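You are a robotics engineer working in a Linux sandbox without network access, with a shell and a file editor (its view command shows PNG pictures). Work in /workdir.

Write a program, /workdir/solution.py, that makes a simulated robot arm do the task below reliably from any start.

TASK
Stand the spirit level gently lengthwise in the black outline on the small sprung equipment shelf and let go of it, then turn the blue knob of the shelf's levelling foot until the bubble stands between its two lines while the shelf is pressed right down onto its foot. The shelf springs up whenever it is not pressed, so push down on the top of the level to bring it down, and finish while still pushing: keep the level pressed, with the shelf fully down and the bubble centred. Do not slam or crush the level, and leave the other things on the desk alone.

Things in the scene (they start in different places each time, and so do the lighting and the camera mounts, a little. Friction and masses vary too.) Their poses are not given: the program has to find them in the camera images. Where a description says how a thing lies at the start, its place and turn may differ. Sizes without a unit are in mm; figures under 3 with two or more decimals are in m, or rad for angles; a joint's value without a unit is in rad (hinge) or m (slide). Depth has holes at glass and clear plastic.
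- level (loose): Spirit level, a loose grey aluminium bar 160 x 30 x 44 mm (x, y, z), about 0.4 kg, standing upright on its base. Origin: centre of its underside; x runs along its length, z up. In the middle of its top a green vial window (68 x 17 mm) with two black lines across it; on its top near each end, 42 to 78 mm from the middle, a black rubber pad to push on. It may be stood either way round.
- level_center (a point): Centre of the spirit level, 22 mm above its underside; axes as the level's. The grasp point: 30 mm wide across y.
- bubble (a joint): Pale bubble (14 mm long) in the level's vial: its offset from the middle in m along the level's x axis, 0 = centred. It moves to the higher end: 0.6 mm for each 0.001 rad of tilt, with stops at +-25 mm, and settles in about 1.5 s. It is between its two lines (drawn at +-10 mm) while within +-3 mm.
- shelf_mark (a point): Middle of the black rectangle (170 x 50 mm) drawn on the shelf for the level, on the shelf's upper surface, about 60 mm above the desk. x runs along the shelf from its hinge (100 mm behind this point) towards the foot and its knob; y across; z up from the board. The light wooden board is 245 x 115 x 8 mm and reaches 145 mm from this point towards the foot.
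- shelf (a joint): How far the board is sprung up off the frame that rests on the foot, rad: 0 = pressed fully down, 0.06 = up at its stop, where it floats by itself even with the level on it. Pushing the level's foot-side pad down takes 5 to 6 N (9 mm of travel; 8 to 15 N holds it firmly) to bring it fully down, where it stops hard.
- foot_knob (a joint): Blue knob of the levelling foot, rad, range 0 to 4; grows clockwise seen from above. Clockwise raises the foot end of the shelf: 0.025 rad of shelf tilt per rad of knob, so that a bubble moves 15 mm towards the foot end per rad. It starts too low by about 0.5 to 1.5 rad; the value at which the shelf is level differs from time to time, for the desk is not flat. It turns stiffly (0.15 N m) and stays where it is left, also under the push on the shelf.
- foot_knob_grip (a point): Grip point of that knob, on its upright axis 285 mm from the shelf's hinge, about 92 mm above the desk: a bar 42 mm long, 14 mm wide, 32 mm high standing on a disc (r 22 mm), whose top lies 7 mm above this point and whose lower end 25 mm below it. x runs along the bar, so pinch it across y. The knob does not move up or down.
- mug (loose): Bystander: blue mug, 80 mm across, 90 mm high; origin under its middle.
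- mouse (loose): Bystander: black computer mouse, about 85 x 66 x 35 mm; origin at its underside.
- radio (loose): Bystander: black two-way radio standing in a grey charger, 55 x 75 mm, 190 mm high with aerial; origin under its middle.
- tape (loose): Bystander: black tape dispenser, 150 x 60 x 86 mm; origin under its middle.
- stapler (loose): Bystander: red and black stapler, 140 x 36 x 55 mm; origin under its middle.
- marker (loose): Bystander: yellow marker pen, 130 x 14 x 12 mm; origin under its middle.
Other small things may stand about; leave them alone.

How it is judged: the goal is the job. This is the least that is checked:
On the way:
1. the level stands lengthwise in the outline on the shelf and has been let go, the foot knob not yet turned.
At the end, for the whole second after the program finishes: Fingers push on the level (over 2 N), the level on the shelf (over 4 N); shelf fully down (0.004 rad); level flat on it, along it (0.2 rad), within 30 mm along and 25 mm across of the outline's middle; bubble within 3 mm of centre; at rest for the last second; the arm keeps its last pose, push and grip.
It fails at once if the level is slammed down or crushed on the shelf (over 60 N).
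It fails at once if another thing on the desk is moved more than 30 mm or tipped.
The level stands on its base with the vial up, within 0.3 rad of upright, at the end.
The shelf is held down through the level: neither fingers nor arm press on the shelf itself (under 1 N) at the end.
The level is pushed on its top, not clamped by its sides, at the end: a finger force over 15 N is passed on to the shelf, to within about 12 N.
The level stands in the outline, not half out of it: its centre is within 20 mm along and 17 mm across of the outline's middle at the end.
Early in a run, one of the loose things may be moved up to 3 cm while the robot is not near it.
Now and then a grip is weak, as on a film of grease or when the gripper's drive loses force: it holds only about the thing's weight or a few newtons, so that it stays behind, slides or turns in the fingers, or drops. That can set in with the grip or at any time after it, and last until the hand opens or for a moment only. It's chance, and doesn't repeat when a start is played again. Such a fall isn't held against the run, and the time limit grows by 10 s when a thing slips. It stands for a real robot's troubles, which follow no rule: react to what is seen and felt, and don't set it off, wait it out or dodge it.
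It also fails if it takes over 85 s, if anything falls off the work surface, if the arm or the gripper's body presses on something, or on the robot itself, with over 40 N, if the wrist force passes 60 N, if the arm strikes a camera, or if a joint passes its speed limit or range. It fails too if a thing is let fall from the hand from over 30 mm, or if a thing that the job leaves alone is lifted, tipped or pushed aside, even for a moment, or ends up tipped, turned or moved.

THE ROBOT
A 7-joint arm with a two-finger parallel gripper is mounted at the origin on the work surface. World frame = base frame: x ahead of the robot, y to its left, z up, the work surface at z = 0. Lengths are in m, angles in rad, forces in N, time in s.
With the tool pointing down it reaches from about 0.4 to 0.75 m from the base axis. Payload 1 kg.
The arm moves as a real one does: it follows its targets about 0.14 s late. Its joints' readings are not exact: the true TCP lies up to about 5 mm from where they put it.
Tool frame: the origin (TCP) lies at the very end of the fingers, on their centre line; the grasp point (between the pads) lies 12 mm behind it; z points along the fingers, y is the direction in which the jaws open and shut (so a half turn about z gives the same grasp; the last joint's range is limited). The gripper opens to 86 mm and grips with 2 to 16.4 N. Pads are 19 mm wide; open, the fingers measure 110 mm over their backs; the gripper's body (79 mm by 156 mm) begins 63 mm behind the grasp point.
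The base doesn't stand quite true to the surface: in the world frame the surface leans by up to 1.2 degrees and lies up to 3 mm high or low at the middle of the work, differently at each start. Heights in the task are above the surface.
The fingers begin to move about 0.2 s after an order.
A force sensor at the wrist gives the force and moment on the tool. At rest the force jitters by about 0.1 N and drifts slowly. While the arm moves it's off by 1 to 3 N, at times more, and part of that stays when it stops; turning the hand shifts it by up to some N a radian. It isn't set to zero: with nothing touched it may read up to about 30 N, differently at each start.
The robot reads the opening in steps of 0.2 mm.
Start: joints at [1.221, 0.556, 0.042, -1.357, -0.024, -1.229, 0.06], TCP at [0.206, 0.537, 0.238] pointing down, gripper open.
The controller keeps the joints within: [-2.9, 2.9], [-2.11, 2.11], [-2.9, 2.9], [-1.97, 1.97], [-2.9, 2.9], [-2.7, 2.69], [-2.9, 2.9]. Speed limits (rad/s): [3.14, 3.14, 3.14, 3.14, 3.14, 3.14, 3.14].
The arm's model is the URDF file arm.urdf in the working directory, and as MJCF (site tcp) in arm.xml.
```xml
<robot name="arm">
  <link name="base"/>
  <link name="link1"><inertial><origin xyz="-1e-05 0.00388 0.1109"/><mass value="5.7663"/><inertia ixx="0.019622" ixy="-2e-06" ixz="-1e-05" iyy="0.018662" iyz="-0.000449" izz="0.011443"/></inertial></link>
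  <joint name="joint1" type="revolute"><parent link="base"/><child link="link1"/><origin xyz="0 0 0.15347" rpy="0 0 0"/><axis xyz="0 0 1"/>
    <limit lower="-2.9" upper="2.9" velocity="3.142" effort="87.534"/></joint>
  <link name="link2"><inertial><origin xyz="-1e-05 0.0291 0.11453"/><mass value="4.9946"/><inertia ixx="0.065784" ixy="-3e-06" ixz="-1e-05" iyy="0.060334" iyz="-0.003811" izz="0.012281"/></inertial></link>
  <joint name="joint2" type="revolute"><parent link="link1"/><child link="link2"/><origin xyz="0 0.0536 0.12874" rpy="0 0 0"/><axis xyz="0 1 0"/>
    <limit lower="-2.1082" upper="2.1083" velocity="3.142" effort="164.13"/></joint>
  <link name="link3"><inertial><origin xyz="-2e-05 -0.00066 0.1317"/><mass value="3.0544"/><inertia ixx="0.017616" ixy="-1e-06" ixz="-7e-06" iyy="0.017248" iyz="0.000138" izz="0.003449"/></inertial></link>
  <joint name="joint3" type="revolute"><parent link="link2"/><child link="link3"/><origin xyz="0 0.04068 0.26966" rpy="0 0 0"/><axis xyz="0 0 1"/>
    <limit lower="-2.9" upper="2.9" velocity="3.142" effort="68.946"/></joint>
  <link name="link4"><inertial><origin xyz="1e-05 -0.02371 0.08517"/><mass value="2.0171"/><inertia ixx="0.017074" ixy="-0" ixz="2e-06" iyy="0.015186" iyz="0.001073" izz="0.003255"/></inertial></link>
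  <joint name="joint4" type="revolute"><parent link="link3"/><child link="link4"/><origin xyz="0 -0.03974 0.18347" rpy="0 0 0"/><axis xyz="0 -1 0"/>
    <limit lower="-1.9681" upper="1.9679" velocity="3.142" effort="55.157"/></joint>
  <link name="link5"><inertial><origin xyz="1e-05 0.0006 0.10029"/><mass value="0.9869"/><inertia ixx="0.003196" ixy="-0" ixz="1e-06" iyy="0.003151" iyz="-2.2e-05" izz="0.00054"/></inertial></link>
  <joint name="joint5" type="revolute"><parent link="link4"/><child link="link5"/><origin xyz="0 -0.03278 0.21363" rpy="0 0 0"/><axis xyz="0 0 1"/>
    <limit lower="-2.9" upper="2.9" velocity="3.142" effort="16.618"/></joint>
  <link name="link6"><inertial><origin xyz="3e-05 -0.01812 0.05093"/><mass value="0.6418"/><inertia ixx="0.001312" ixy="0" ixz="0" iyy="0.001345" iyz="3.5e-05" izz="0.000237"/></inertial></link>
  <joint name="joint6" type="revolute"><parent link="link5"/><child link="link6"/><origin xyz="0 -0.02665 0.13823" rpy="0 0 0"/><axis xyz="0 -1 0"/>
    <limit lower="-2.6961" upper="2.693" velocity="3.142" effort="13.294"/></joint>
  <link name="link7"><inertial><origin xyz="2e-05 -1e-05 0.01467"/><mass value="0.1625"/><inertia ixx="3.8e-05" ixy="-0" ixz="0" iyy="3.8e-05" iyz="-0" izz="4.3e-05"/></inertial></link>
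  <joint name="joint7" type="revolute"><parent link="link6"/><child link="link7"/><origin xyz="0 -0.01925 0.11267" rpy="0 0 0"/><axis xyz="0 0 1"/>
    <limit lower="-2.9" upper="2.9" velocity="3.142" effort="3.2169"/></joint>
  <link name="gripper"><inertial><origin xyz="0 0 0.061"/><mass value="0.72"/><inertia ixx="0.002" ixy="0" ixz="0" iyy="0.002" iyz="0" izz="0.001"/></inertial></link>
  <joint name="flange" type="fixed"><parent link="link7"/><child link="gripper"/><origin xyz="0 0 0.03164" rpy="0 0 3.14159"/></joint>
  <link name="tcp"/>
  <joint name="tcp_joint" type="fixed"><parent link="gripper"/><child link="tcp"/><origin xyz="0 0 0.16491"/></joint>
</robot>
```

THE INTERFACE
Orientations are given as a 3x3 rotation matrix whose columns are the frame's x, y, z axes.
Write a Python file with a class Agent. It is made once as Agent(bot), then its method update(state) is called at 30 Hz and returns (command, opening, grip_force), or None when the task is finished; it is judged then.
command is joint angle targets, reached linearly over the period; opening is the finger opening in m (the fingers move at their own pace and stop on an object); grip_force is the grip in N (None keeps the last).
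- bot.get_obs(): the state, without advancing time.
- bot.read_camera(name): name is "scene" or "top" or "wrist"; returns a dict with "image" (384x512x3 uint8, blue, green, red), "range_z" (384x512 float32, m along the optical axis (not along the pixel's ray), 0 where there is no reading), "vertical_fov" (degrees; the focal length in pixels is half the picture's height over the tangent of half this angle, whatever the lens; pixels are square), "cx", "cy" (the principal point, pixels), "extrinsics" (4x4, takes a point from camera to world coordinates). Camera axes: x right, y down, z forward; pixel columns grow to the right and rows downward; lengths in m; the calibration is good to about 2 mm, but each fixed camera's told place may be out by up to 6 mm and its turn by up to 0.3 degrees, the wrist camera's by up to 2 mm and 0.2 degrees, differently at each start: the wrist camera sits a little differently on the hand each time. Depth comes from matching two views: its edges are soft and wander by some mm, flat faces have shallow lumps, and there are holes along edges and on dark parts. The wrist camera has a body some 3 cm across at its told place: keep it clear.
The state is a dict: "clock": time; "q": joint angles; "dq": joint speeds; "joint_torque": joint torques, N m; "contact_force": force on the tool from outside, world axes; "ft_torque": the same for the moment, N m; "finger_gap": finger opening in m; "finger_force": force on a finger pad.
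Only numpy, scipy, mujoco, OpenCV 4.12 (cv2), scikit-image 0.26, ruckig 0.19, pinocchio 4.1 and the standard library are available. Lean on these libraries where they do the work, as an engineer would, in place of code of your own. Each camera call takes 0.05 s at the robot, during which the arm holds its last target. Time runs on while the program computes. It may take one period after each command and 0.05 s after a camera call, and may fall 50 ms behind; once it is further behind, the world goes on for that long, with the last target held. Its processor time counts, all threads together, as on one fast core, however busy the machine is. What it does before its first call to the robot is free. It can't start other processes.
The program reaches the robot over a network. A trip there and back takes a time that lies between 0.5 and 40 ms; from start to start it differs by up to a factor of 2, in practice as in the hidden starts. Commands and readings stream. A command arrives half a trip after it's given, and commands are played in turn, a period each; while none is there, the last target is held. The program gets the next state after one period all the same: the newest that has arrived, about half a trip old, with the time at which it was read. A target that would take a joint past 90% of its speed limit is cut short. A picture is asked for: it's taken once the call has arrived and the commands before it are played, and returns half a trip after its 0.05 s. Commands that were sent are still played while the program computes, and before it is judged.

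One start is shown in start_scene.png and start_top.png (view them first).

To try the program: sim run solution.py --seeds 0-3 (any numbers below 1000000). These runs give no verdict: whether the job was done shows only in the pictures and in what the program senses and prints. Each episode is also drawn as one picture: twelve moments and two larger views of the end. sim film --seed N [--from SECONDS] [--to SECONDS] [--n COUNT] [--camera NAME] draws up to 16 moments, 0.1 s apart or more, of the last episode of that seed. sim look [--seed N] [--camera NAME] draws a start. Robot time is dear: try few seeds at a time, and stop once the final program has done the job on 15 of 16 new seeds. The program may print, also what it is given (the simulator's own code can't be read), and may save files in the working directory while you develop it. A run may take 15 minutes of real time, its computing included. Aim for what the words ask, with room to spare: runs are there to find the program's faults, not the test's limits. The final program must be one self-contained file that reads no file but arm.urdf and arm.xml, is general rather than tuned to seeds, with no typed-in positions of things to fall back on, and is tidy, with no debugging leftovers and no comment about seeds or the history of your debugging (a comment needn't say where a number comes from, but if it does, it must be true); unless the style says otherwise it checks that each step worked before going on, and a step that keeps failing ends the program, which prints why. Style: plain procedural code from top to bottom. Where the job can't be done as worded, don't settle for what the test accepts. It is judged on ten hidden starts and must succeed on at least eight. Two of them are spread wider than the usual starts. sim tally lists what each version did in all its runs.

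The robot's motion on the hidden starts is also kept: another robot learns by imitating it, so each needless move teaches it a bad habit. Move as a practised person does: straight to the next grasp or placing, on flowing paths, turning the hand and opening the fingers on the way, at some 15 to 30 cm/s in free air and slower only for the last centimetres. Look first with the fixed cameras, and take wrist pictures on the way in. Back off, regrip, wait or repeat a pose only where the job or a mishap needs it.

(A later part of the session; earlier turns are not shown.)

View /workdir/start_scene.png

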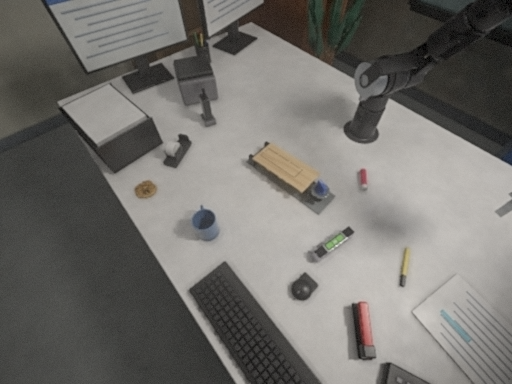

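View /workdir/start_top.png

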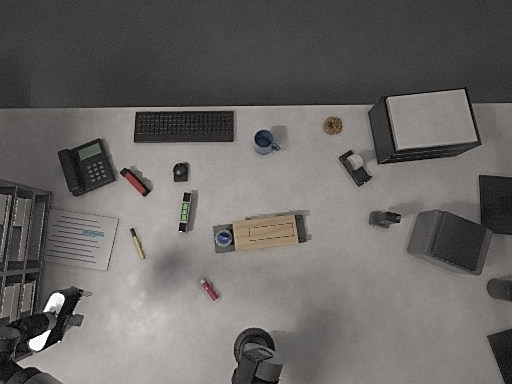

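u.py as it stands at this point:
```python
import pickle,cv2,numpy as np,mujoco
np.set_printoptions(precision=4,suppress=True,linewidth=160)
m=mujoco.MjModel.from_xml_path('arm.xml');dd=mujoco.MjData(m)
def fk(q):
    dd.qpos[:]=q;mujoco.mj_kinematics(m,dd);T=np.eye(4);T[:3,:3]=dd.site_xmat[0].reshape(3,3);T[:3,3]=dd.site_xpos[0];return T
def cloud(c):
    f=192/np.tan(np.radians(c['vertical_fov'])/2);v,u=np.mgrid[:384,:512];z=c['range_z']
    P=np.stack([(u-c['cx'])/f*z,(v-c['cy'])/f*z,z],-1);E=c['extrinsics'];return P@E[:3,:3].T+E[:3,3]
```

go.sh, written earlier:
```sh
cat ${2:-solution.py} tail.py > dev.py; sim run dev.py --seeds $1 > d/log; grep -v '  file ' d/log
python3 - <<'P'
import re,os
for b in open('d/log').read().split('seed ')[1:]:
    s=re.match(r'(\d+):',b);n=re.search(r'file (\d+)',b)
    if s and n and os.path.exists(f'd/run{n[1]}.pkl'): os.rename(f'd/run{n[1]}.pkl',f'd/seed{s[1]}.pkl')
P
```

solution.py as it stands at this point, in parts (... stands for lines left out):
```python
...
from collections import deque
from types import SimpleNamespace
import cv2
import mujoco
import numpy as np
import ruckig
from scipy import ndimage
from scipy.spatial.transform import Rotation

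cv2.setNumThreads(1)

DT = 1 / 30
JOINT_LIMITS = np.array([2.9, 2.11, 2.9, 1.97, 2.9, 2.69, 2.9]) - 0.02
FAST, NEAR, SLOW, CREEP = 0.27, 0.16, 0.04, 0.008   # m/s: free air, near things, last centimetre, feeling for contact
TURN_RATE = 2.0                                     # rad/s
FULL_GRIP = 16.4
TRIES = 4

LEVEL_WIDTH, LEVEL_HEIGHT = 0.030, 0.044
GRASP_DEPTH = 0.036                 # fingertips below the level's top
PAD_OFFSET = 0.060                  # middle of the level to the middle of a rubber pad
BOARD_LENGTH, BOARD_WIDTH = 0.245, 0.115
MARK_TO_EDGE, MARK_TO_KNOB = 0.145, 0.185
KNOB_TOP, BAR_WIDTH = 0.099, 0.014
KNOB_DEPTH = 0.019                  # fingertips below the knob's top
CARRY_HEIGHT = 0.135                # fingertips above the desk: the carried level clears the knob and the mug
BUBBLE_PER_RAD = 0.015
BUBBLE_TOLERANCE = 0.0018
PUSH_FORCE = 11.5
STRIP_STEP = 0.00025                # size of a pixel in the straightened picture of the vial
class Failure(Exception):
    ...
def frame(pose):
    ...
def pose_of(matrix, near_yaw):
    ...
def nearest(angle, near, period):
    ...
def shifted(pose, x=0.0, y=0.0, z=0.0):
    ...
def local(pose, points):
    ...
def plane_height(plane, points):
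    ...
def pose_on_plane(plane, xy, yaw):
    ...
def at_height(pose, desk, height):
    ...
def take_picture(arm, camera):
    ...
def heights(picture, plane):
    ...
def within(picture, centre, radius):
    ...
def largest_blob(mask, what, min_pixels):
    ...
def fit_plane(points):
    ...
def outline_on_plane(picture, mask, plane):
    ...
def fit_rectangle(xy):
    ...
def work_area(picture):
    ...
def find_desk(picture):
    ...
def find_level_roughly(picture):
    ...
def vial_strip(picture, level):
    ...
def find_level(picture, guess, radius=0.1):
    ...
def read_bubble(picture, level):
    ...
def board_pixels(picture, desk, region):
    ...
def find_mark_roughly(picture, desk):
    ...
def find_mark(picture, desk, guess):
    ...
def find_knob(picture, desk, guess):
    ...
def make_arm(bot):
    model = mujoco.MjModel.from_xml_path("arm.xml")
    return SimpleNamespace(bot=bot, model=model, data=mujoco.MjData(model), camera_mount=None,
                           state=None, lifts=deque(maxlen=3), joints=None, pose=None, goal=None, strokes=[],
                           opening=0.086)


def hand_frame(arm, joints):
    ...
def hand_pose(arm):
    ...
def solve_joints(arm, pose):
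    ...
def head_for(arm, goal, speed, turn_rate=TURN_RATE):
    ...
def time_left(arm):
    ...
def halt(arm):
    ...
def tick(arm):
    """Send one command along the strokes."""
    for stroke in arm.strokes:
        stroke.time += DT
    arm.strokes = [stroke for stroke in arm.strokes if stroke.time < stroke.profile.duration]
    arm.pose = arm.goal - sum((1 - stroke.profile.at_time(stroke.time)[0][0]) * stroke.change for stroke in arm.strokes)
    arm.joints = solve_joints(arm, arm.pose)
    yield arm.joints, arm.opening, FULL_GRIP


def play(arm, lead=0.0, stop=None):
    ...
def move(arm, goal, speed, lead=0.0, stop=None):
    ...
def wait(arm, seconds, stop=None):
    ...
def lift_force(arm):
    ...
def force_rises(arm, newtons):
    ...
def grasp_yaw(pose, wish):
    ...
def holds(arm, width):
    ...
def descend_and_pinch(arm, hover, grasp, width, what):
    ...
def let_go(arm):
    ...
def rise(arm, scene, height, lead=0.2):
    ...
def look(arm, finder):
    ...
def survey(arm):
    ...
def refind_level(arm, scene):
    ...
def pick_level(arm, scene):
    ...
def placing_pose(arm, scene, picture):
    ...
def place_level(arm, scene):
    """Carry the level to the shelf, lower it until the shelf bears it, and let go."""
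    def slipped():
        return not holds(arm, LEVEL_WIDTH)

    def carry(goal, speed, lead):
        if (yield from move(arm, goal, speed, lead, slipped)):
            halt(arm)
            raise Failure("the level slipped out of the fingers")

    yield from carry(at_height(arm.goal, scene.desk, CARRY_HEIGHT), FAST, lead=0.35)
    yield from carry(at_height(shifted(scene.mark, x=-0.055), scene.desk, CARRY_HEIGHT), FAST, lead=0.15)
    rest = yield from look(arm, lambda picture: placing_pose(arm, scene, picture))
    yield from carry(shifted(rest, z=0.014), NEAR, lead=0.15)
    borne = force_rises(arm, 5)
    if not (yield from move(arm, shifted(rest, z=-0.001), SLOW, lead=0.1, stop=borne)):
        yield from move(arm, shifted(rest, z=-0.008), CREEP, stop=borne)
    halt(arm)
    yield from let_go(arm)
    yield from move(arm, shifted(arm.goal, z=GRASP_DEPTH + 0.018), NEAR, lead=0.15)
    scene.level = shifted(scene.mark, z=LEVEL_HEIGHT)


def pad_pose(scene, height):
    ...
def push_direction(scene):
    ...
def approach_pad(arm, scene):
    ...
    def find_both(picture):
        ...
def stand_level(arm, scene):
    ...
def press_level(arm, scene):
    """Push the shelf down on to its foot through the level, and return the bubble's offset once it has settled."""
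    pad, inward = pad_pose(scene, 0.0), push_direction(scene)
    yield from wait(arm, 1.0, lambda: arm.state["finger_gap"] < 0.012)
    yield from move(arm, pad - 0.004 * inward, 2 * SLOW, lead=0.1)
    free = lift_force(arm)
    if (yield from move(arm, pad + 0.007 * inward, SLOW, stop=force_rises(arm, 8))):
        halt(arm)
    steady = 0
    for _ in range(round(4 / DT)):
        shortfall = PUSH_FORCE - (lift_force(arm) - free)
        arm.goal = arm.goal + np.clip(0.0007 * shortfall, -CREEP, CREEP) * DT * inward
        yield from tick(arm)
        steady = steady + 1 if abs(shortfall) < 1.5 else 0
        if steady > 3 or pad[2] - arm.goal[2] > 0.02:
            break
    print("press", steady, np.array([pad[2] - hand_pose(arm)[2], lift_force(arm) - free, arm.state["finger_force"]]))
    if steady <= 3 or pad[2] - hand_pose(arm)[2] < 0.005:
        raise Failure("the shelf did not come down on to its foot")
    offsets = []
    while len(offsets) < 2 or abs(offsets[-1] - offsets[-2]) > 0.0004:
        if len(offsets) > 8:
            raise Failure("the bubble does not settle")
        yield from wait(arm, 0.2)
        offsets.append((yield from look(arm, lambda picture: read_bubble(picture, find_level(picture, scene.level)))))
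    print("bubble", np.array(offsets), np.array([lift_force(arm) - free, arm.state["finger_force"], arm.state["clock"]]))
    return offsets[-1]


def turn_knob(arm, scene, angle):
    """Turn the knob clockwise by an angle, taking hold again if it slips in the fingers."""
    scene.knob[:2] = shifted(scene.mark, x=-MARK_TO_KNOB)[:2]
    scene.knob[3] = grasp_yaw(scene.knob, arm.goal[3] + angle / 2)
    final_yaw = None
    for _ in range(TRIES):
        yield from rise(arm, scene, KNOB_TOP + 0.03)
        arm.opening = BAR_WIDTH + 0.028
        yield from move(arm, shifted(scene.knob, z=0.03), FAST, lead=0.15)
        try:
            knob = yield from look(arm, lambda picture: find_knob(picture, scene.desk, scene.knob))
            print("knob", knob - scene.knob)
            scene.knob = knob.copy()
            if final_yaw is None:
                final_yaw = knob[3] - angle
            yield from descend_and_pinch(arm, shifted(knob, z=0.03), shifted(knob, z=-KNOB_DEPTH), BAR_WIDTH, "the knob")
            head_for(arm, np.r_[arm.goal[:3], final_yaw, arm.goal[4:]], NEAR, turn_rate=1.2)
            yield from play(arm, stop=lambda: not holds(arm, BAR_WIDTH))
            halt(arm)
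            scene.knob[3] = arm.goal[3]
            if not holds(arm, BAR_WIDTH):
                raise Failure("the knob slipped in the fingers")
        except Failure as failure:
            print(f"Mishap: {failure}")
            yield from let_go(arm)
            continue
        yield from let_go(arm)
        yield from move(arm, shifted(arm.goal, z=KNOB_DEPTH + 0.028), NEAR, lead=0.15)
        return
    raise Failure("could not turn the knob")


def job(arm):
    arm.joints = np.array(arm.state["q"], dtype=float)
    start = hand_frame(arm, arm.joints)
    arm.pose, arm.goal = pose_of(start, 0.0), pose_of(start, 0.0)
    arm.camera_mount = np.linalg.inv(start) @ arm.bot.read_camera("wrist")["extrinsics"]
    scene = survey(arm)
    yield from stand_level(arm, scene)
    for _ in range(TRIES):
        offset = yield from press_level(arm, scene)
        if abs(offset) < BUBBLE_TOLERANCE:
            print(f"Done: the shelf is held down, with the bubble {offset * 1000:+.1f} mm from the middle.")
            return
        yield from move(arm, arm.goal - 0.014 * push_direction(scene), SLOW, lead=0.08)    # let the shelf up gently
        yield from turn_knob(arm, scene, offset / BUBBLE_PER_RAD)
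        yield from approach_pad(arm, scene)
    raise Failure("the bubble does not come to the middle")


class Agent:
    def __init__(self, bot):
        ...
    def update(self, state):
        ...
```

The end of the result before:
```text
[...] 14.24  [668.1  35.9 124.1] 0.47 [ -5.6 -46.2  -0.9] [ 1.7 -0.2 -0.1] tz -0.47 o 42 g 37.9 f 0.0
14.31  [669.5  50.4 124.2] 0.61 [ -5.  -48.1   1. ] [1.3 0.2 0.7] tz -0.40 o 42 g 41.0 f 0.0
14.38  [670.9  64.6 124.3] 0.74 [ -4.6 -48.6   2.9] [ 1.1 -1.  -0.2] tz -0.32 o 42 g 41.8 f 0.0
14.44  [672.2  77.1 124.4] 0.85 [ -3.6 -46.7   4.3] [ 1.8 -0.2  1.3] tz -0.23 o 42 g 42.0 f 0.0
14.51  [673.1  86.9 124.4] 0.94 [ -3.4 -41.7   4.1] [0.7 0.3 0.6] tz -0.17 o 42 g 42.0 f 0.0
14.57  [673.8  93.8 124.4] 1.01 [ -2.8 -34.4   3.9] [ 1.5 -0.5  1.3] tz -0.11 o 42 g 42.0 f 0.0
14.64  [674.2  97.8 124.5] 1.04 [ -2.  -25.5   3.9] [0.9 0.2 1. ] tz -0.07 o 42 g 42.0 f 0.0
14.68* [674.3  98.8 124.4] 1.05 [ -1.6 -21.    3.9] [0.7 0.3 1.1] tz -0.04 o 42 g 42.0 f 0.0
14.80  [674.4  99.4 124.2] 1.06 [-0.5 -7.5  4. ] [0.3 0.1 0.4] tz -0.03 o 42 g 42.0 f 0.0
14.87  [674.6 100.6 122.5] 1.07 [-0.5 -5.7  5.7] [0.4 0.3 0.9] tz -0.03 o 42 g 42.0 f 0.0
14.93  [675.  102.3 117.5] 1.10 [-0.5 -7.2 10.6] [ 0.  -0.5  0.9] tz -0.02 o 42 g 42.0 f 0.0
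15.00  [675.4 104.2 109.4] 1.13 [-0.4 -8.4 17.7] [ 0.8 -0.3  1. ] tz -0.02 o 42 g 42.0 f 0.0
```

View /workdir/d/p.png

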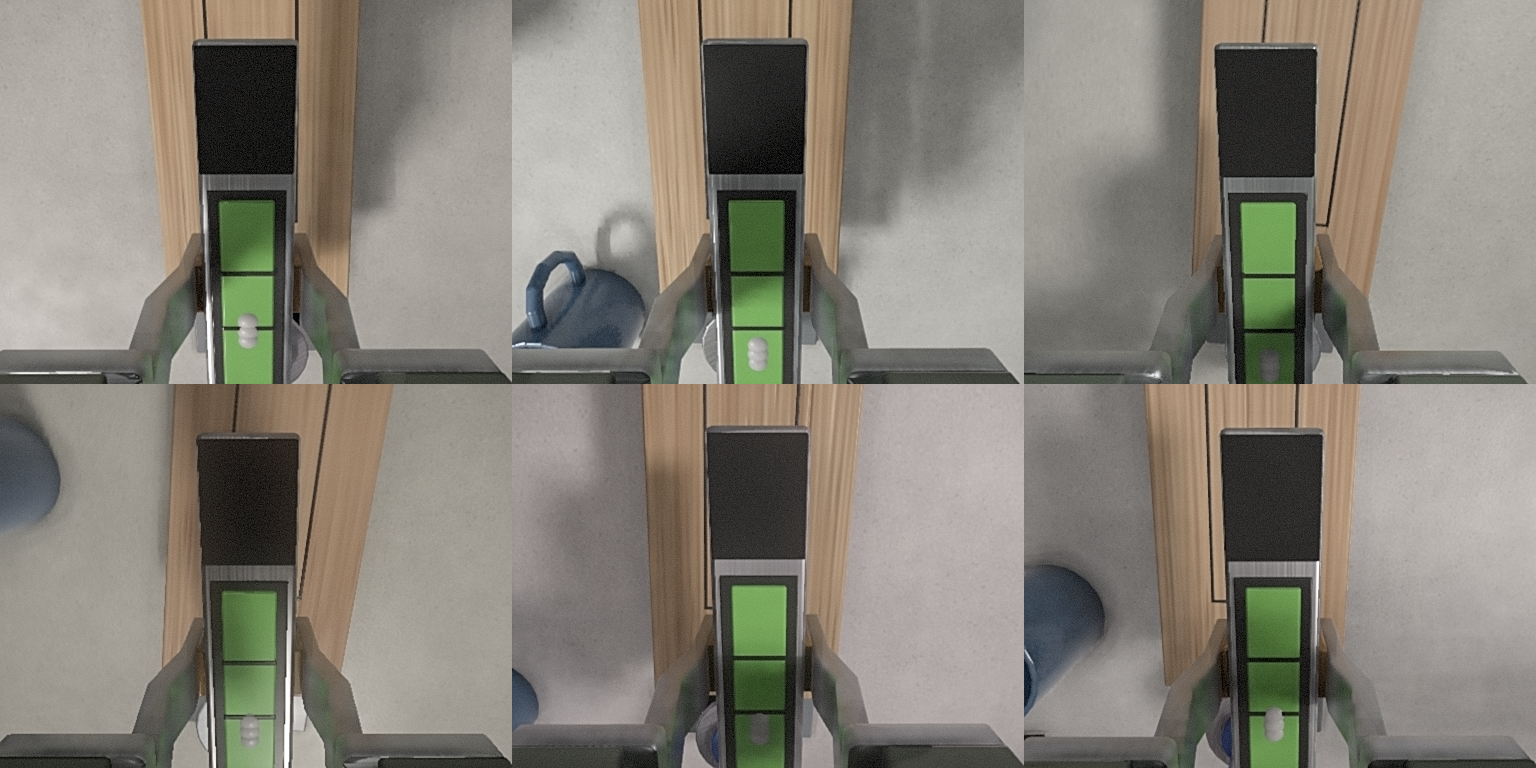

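```bash
cd /workdir; cat > j.py <<'E'
from u import *
import sys
for sd in (4,5,6,10):
  L=pickle.load(open(f'd/seed{sd}.pkl','rb'))
  t=np.array([s['clock'] for s in L['st']])[:-1];q=np.array([s['q'] for s in L['st']])[:-1];dq=np.array([s['dq'] for s in L['st']])[:-1];c=np.array([c[0][0] for c in L['cmd'][:-1]])
  print(sd)
  for j in range(7):
    best=None
    for lag in np.arange(.1,.26,.005):
        e=np.interp(t-lag,t,c[:,j])-q[:,j];k=abs(dq[:,j])>.02
        A=np.c_[np.sign(dq[k,j]),np.ones(k.sum())];x,r=np.linalg.lstsq(A,e[k],rcond=None)[:2]
        if best is None or r[0]<best[0]:best=(r[0],lag,x*1e3,np.sqrt(r[0]/k.sum())*1e3)
    print('  ',j,best[1:])
  if sd==5:
    for i in np.nonzero((t>12.9)&(t<14))[0]:print(round(t[i],2),((c[i]-c[t>12.9][0])*1e3).round(1)[[1,3,5]],((q[i]-c[t>12.9][0])*1e3).round(1)[[1,3,5]])
E
python3 j.py
```

```text
4
   0 (np.float64(0.2100000000000001), array([2.1755, 1.7138]), np.float64(2.4469135235027073))
   1 (np.float64(0.2050000000000001), array([ 2.8941, -1.2023]), np.float64(2.807332912197637))
   2 (np.float64(0.22500000000000012), array([ 1.7329, -0.6818]), np.float64(1.3319592011248027))
   3 (np.float64(0.2050000000000001), array([3.9982, 1.4754]), np.float64(2.867422505860431))
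   4 (np.float64(0.2100000000000001), array([ 0.6002, -0.0918]), np.float64(0.8481512165092041))
   5 (np.float64(0.2050000000000001), array([ 1.447 , -0.3639]), np.float64(2.5416224089506705))
   6 (np.float64(0.2050000000000001), array([2.6441, 0.9928]), np.float64(6.858094661618802))
5
   0 (np.float64(0.2100000000000001), array([2.855 , 0.4073]), np.float64(2.4643393054104528))
   1 (np.float64(0.2050000000000001), array([ 3.7214, -0.9477]), np.float64(2.7616934819273578))
   2 (np.float64(0.22500000000000012), array([ 1.1008, -1.0393]), np.float64(1.5790689217239642))
   3 (np.float64(0.2200000000000001), array([3.1162, 1.8148]), np.float64(3.067417054760625))
   4 (np.float64(0.2150000000000001), array([ 0.3758, -0.2442]), np.float64(0.991480820095556))
   5 (np.float64(0.2050000000000001), array([ 1.3815, -0.4817]), np.float64(2.317827591006777))
   6 (np.float64(0.2050000000000001), array([3.3067, 1.6639]), np.float64(7.712255309945558))
12.91 [0. 0. 0.] [-4.2  5.3 -2.4]
13.04 [-0.3  0.2 -0.5] [-4.2  5.3 -2.4]
13.08 [-1.1  0.7 -1.8] [-4.2  5.3 -2.4]
13.11 [-2.3  1.6 -3.9] [-4.2  5.3 -2.4]
13.14 [-3.8  2.6 -6.4] [-4.2  5.3 -2.4]
13.18 [-5.2  3.6 -8.8] [-4.2  5.3 -2.4]
13.21 [ -6.7   4.6 -11.3] [-4.2  5.3 -2.4]
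13.24 [ -8.1   5.6 -13.8] [-4.1  5.3 -2.4]
13.28 [ -9.5   6.7 -16.3] [-4.2  5.3 -2.4]
13.31 [-11.    7.8 -18.8] [-4.1  5.4 -2.9]
13.34 [-12.4   8.8 -21.3] [-4.1  5.6 -3.9]
13.38 [-13.7   9.9 -23.7] [-4.   5.7 -4.8]
13.41 [-14.8  10.7 -25.6] [-4.   5.9 -5.8]
13.44 [-15.3  11.1 -26.5] [-4.   6.1 -6.8]
13.48 [-15.5  11.3 -26.9] [-4.2  6.  -7.7]
13.51 [-15.8  11.5 -27.5] [ -4.4   5.9 -10.2]
13.54 [-16.6  12.2 -28.9] [ -4.9   5.6 -13.4]
13.58 [-18.1  13.5 -31.8] [ -5.6   5.7 -15.7]
13.61 [-20.4  15.4 -35.9] [ -6.4   6.2 -17.2]
13.64 [-23.   17.8 -40.9] [ -7.1   6.8 -18.4]
13.68 [-25.9  20.4 -46.4] [ -7.7   7.3 -19.6]
13.71 [-28.6  23.  -51.7] [ -8.1   7.8 -20.9]
13.74 [-31.1  25.4 -56.6] [ -8.8   8.4 -23.6]
13.78 [-33.   27.4 -60.4] [-10.1   9.  -28.6]
13.81 [-34.1  28.7 -62.9] [-12.2  10.  -34.4]
13.84 [-34.6  29.5 -64.2] [-15.   11.7 -40.2]
13.88 [-34.6  30.1 -64.7] [-18.3  13.8 -45.8]
13.91 [-34.3  30.8 -65. ] [-21.5  16.3 -50.4]
13.94 [-33.9  31.6 -65.4] [-24.6  19.2 -54.1]
13.98 [-33.4  32.8 -65.9] [-27.6  22.  -57.2]
6
   0 (np.float64(0.2050000000000001), array([3.1836, 1.1157]), np.float64(2.342126858029075))
   1 (np.float64(0.2100000000000001), array([2.8793, 0.0344]), np.float64(3.1298576522603567))
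   2 (np.float64(0.2150000000000001), array([ 1.832 , -1.5652]), np.float64(1.3822343862293973))
   3 (np.float64(0.2150000000000001), array([4.1142, 0.135 ]), np.float64(2.8377836813948534))
   4 (np.float64(0.2200000000000001), array([ 0.7764, -0.4076]), np.float64(1.0636613682307623))
   5 (np.float64(0.2000000000000001), array([ 2.3818, -0.4444]), np.float64(2.5205251842797995))
   6 (np.float64(0.2050000000000001), array([2.7735, 1.6007]), np.float64(7.561094437625074))
10
   0 (np.float64(0.1950000000000001), array([3.0915, 0.7909]), np.float64(2.8154054128442056))
   1 (np.float64(0.19000000000000009), array([ 3.5957, -0.8852]), np.float64(2.7423726506939103))
   2 (np.float64(0.18500000000000008), array([6.0989, 2.2508]), np.float64(3.267277911286891))
   3 (np.float64(0.2000000000000001), array([3.7238, 1.6821]), np.float64(3.3657384951375144))
   4 (np.float64(0.1950000000000001), array([ 1.2677, -0.3567]), np.float64(1.9033180974623993))
   5 (np.float64(0.18500000000000008), array([ 1.8357, -0.2582]), np.float64(2.454418527744147))
   6 (np.float64(0.19000000000000009), array([1.7476, 0.5779]), np.float64(7.206867589746103))
```

```bash
cd /workdir; python3 - <<'E'
s=open('solution.py').read()
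def rep(a,b):
    global s
    assert s.count(a)==1,a
    s=s.replace(a,b)
rep("FAST, NEAR, SLOW, CREEP =","JOINT_STICTION = np.array([2.5, 3.0, 1.5, 3.3, 0.6, 1.6, 2.0]) / 1000   # how far friction keeps a joint behind\nFAST, NEAR, SLOW, CREEP =")
rep('''    arm.joints = solve_joints(arm, arm.pose)
    yield arm.joints, arm.opening''','''    joints = solve_joints(arm, arm.pose)
    arm.joint_lead = np.clip(arm.joint_lead + 3 * (joints - arm.joints), -JOINT_STICTION, JOINT_STICTION)
    arm.joints = joints
    yield joints + arm.joint_lead, arm.opening''')
rep('"""Send one command along the strokes."""','"""Send one command along the strokes, leading each joint by its stiction so that short moves stay straight."""')
rep("opening=0.086)","joint_lead=np.zeros(7), opening=0.086)")
rep("x=-0.055), scene.desk, CARRY_HEIGHT), FAST, lead=0.15)","x=-0.09), scene.desk, CARRY_HEIGHT), FAST, lead=0.2)")
rep("    yield from carry(at_height(shifted(scene.mark, x=-0.09)","    # Short of the mark, the camera sees the board's foot end past the fingers.\n    yield from carry(at_height(shifted(scene.mark, x=-0.09)")
rep("z=0.014), NEAR, lead=0.15)","z=0.014), NEAR, lead=0.22)")
rep("shifted(rest, z=-0.001), SLOW","shifted(rest, z=-0.002), SLOW")
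rep("2 * SLOW, lead=0.1)","2 * SLOW, lead=0.18)")
rep("pad + 0.007 * inward, SLOW, stop","pad + 0.008 * inward, SLOW, stop")
rep("0.0007 * shortfall","0.0009 * shortfall")
rep("arm.goal - 0.014 * push_direction(scene), SLOW, lead=0.08)","arm.goal - 0.018 * push_direction(scene), 1.5 * SLOW, lead=0.2)")
rep("GRASP_DEPTH + 0.018), NEAR, lead=0.15)","GRASP_DEPTH + 0.02), NEAR, lead=0.22)")
rep("KNOB_DEPTH + 0.028), NEAR, lead=0.15)","KNOB_DEPTH + 0.03), NEAR, lead=0.22)")
open('solution.py','w').write(s)
E
cat > sp.py <<'E'
from u import *
import sys
rows=[]
for sd in sys.argv[1:]:
    L=pickle.load(open(f'd/seed{sd}.pkl','rb'));t=np.array([s['clock'] for s in L['st']]);T=np.array([fk(s['q']) for s in L['st']]);p=T[:,:3,3]
    k=np.r_[True,np.diff(t)>1e-3];t,p,T=t[k],p[k],T[k]
    v=np.linalg.norm(np.gradient(p,t,axis=0),axis=1);w=abs(np.gradient(np.unwrap(np.arctan2(T[:,1,0],T[:,0,0])),t));f=np.array([s['contact_force'][2] for s in L['st']])[k];g=np.array([s['finger_gap'] for s in L['st']])[k]
    im=np.full((320,1500,3),255,'u1');sc=1490/max(t[-1],20)
    for s in range(int(t[-1])+1):cv2.line(im,(int(s*sc),0),(int(s*sc),320),(225,)*3);cv2.putText(im,str(s),(int(s*sc),12),0,.4,0)
    for y,c in((v*900,(0,0,0)),(w*60,(0,160,0)),(p[:,2]*1200,(255,0,0)),((f-f[0]+6)*12,(0,0,255)),(g*1500,(200,0,200))):cv2.polylines(im,[np.c_[t*sc,310-y].astype('i4')],False,c,1,16)
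    rows.append(im)
cv2.imwrite('d/s.png',np.vstack(rows))
E
bash go.sh 7-14 | grep -v 'drawn\|printed'; python3 sp.py 7 8 11 12
```

View /workdir/d/s.png

```text
seed 7: ran (21.0 s)
  peaks (forces smoothed over 0.04 s; joint_speed as a share of its limit): {'wrist_N': 11.57, 'joint_speed': 0.58}
    held [-0.0026  0.0008  0.0383  0.0024 -0.0009  0.0038] [ 0.6232 -0.1737  0.0605 -1.7027 -0.0063 -0.0523]
    on mark [0.0043 0.0004 0.0435] [ 0.0086 -0.0022  0.0003]
    press 4 [ 0.0098 10.8992  5.487 ]
    bubble [0.0143 0.0147] [11.2668  5.6618 11.8417]
    knob [ 0.0011  0.0019 -0.0053  0.0106  0.      0.    ]
    on mark [0.0051 0.0008 0.0436] [0.0067 0.0064 0.0005]
    press 4 [ 0.0099 10.7966  5.403 ]
    bubble [-0.0006 -0.0001 -0.0003] [11.1259  5.5704 19.5833]
    Done: the shelf is held down, with the bubble -0.3 mm from the middle.
seed 8: ran (24.16 s)
  peaks (forces smoothed over 0.04 s; joint_speed as a share of its limit): {'wrist_N': 12.11, 'joint_speed': 0.58}
    Mishap: the level slipped out of the fingers
    held [ 0.0023  0.001   0.0385 -0.0044  0.0063  0.0074] [ 0.5185 -0.0648  0.0624 -1.43    0.0201 -0.0242]
    on mark [ 0.0035 -0.001   0.0436] [0.0032 0.0099 0.0015]
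    press 4 [ 0.0102 11.1428  5.7062]
    bubble [0.0168 0.0187 0.0187] [11.7089  5.8977 14.9167]
    knob [ 0.0006  0.0027 -0.0001 -0.037   0.      0.    ]
    on mark [ 0.0052 -0.0007  0.0435] [-0.0092 -0.0064 -0.0022]
    press 4 [ 0.0104 11.3901  5.8418]
    bubble [-0.001   0.0001  0.0003] [11.9604  6.0219 22.7667]
    Done: the shelf is held down, with the bubble +0.3 mm from the middle.
seed 9: ran (20.83 s)
  peaks (forces smoothed over 0.04 s; joint_speed as a share of its limit): {'wrist_N': 12.06, 'joint_speed': 0.59}
    held [-0.0003 -0.0005  0.0376 -0.0023  0.0039  0.0184] [ 0.6141 -0.1132  0.0621 -1.4341  0.0247 -0.0147]
    on mark [0.0028 0.0001 0.0435] [0.0013 0.0033 0.0015]
    press 4 [ 0.0106 10.9031  5.4152]
    bubble [0.0192 0.0193] [11.3444  5.5811 11.375 ]
    knob [0.0015 0.0046 0.0006 0.0286 0.     0.    ]
    on mark [ 0.0042 -0.0003  0.0434] [-0.0009 -0.0035 -0.0025]
    press 4 [ 0.0109 10.7     5.3564]
    bubble [-0.0001  0.0002] [11.2788  5.5635 19.4167]
    Done: the shelf is held down, with the bubble +0.2 mm from the middle.
seed 10: ran (19.61 s)
  peaks (forces smoothed over 0.04 s; joint_speed as a share of its limit): {'wrist_N': 12.04, 'joint_speed': 0.58}
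    held [ 0.0014  0.0014  0.0375  0.0019  0.0031 -0.0043] [ 0.578  -0.1252  0.0623 -1.7456  0.0115 -0.0442]
    on mark [ 0.0021 -0.0005  0.0436] [ 0.0024  0.0072 -0.0001]
    press 4 [ 0.0087 10.7469  5.4587]
    bubble [0.0103 0.0121 0.0123] [11.3045  5.6207 10.95  ]
    knob [ 0.0009  0.0016 -0.0037 -0.0217  0.      0.    ]
    on mark [ 0.0024 -0.0003  0.0436] [-0.0013  0.0038 -0.0008]
    press 4 [ 0.0088 10.8578  5.2852]
    bubble [-0.0014 -0.0001 -0.    ] [11.1109  5.4452 18.225 ]
    Done: the shelf is held down, with the bubble -0.0 mm from the middle.
seed 11: ran (20.59 s)
  peaks (forces smoothed over 0.04 s; joint_speed as a share of its limit): {'wrist_N': 12.24, 'joint_speed': 0.57}
    held [-0.0038 -0.0003  0.0374  0.0049 -0.0057  0.0064] [ 0.5692 -0.1511  0.0601 -1.8093 -0.0079 -0.0322]
    on mark [ 0.0024 -0.0006  0.0434] [ 0.0139  0.01   -0.001 ]
    press 4 [ 0.0096 10.8921  5.4468]
    bubble [0.0118 0.0123 0.0121] [11.3993  5.6279 11.5417]
    knob [ 0.0031  0.0022 -0.0023 -0.0876  0.      0.    ]
    on mark [ 0.0054 -0.0009  0.0434] [-0.0002  0.     -0.0041]
    press 4 [ 0.01   10.8123  5.4897]
    bubble [-0.0004  0.0003  0.0002] [11.4686  5.7035 19.1833]
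    Done: the shelf is held down, with the bubble +0.2 mm from the middle.
seed 12: ran (20.09 s)
  peaks (forces smoothed over 0.04 s; joint_speed as a share of its limit): {'wrist_N': 12.91, 'joint_speed': 0.57}
    held [-0.0021  0.0005  0.0374 -0.0011 -0.0019  0.0057] [ 0.5893 -0.0465  0.0656 -1.7274 -0.0159 -0.0303]
    on mark [0.0033 0.0003 0.0434] [ 0.0087  0.0087 -0.0008]
    press 4 [ 0.0114 10.8591  5.6249]
    bubble [0.0103 0.0105] [11.4151  5.8488 11.1083]
    knob [ 0.0012  0.0046  0.0029 -0.0149  0.      0.    ]
    on mark [0.0041 0.0003 0.0434] [ 0.0079 -0.0048  0.0012]
    press 4 [ 0.0115 10.7981  5.6118]
    bubble [-0.0003  0.0001 -0.    ] [11.4604  5.8166 18.6833]
    Done: the shelf is held down, with the bubble -0.0 mm from the middle.
seed 13: ran (13.98 s)
  peaks (forces smoothed over 0.04 s; joint_speed as a share of its limit): {'wrist_N': 5.29, 'joint_speed': 0.48}
    Mishap: the level's vial is not seen clearly
    Mishap: cannot see the level's vial
    Mishap: cannot see the level's vial
    Mishap: cannot see the level's vial
    Mishap: cannot see the level's vial
    Stopped: could not stand the level on the shelf
seed 14: ran (20.3 s)
  peaks (forces smoothed over 0.04 s; joint_speed as a share of its limit): {'wrist_N': 12.58, 'joint_speed': 0.59}
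    held [-0.0014 -0.0002  0.0376 -0.0008 -0.0017  0.    ] [ 0.6263 -0.1797  0.0633 -1.3919  0.0035 -0.0238]
    on mark [ 0.0022 -0.0002  0.0435] [ 0.      0.     -0.0022]
    press 4 [ 0.0103 10.6524  5.3515]
    bubble [0.0155 0.0159] [11.1425  5.5481 11.275 ]
    knob [ 0.001   0.0031 -0.0034  0.02    0.      0.    ]
    on mark [0.0031 0.0002 0.0434] [ 0.0022 -0.0008 -0.0014]
    press 4 [ 0.0103 10.5153  5.6814]
    bubble [-0.0006 -0.0002] [11.1242  5.8624 18.8833]
    Done: the shelf is held down, with the bubble -0.2 mm from the middle.
8 run
```

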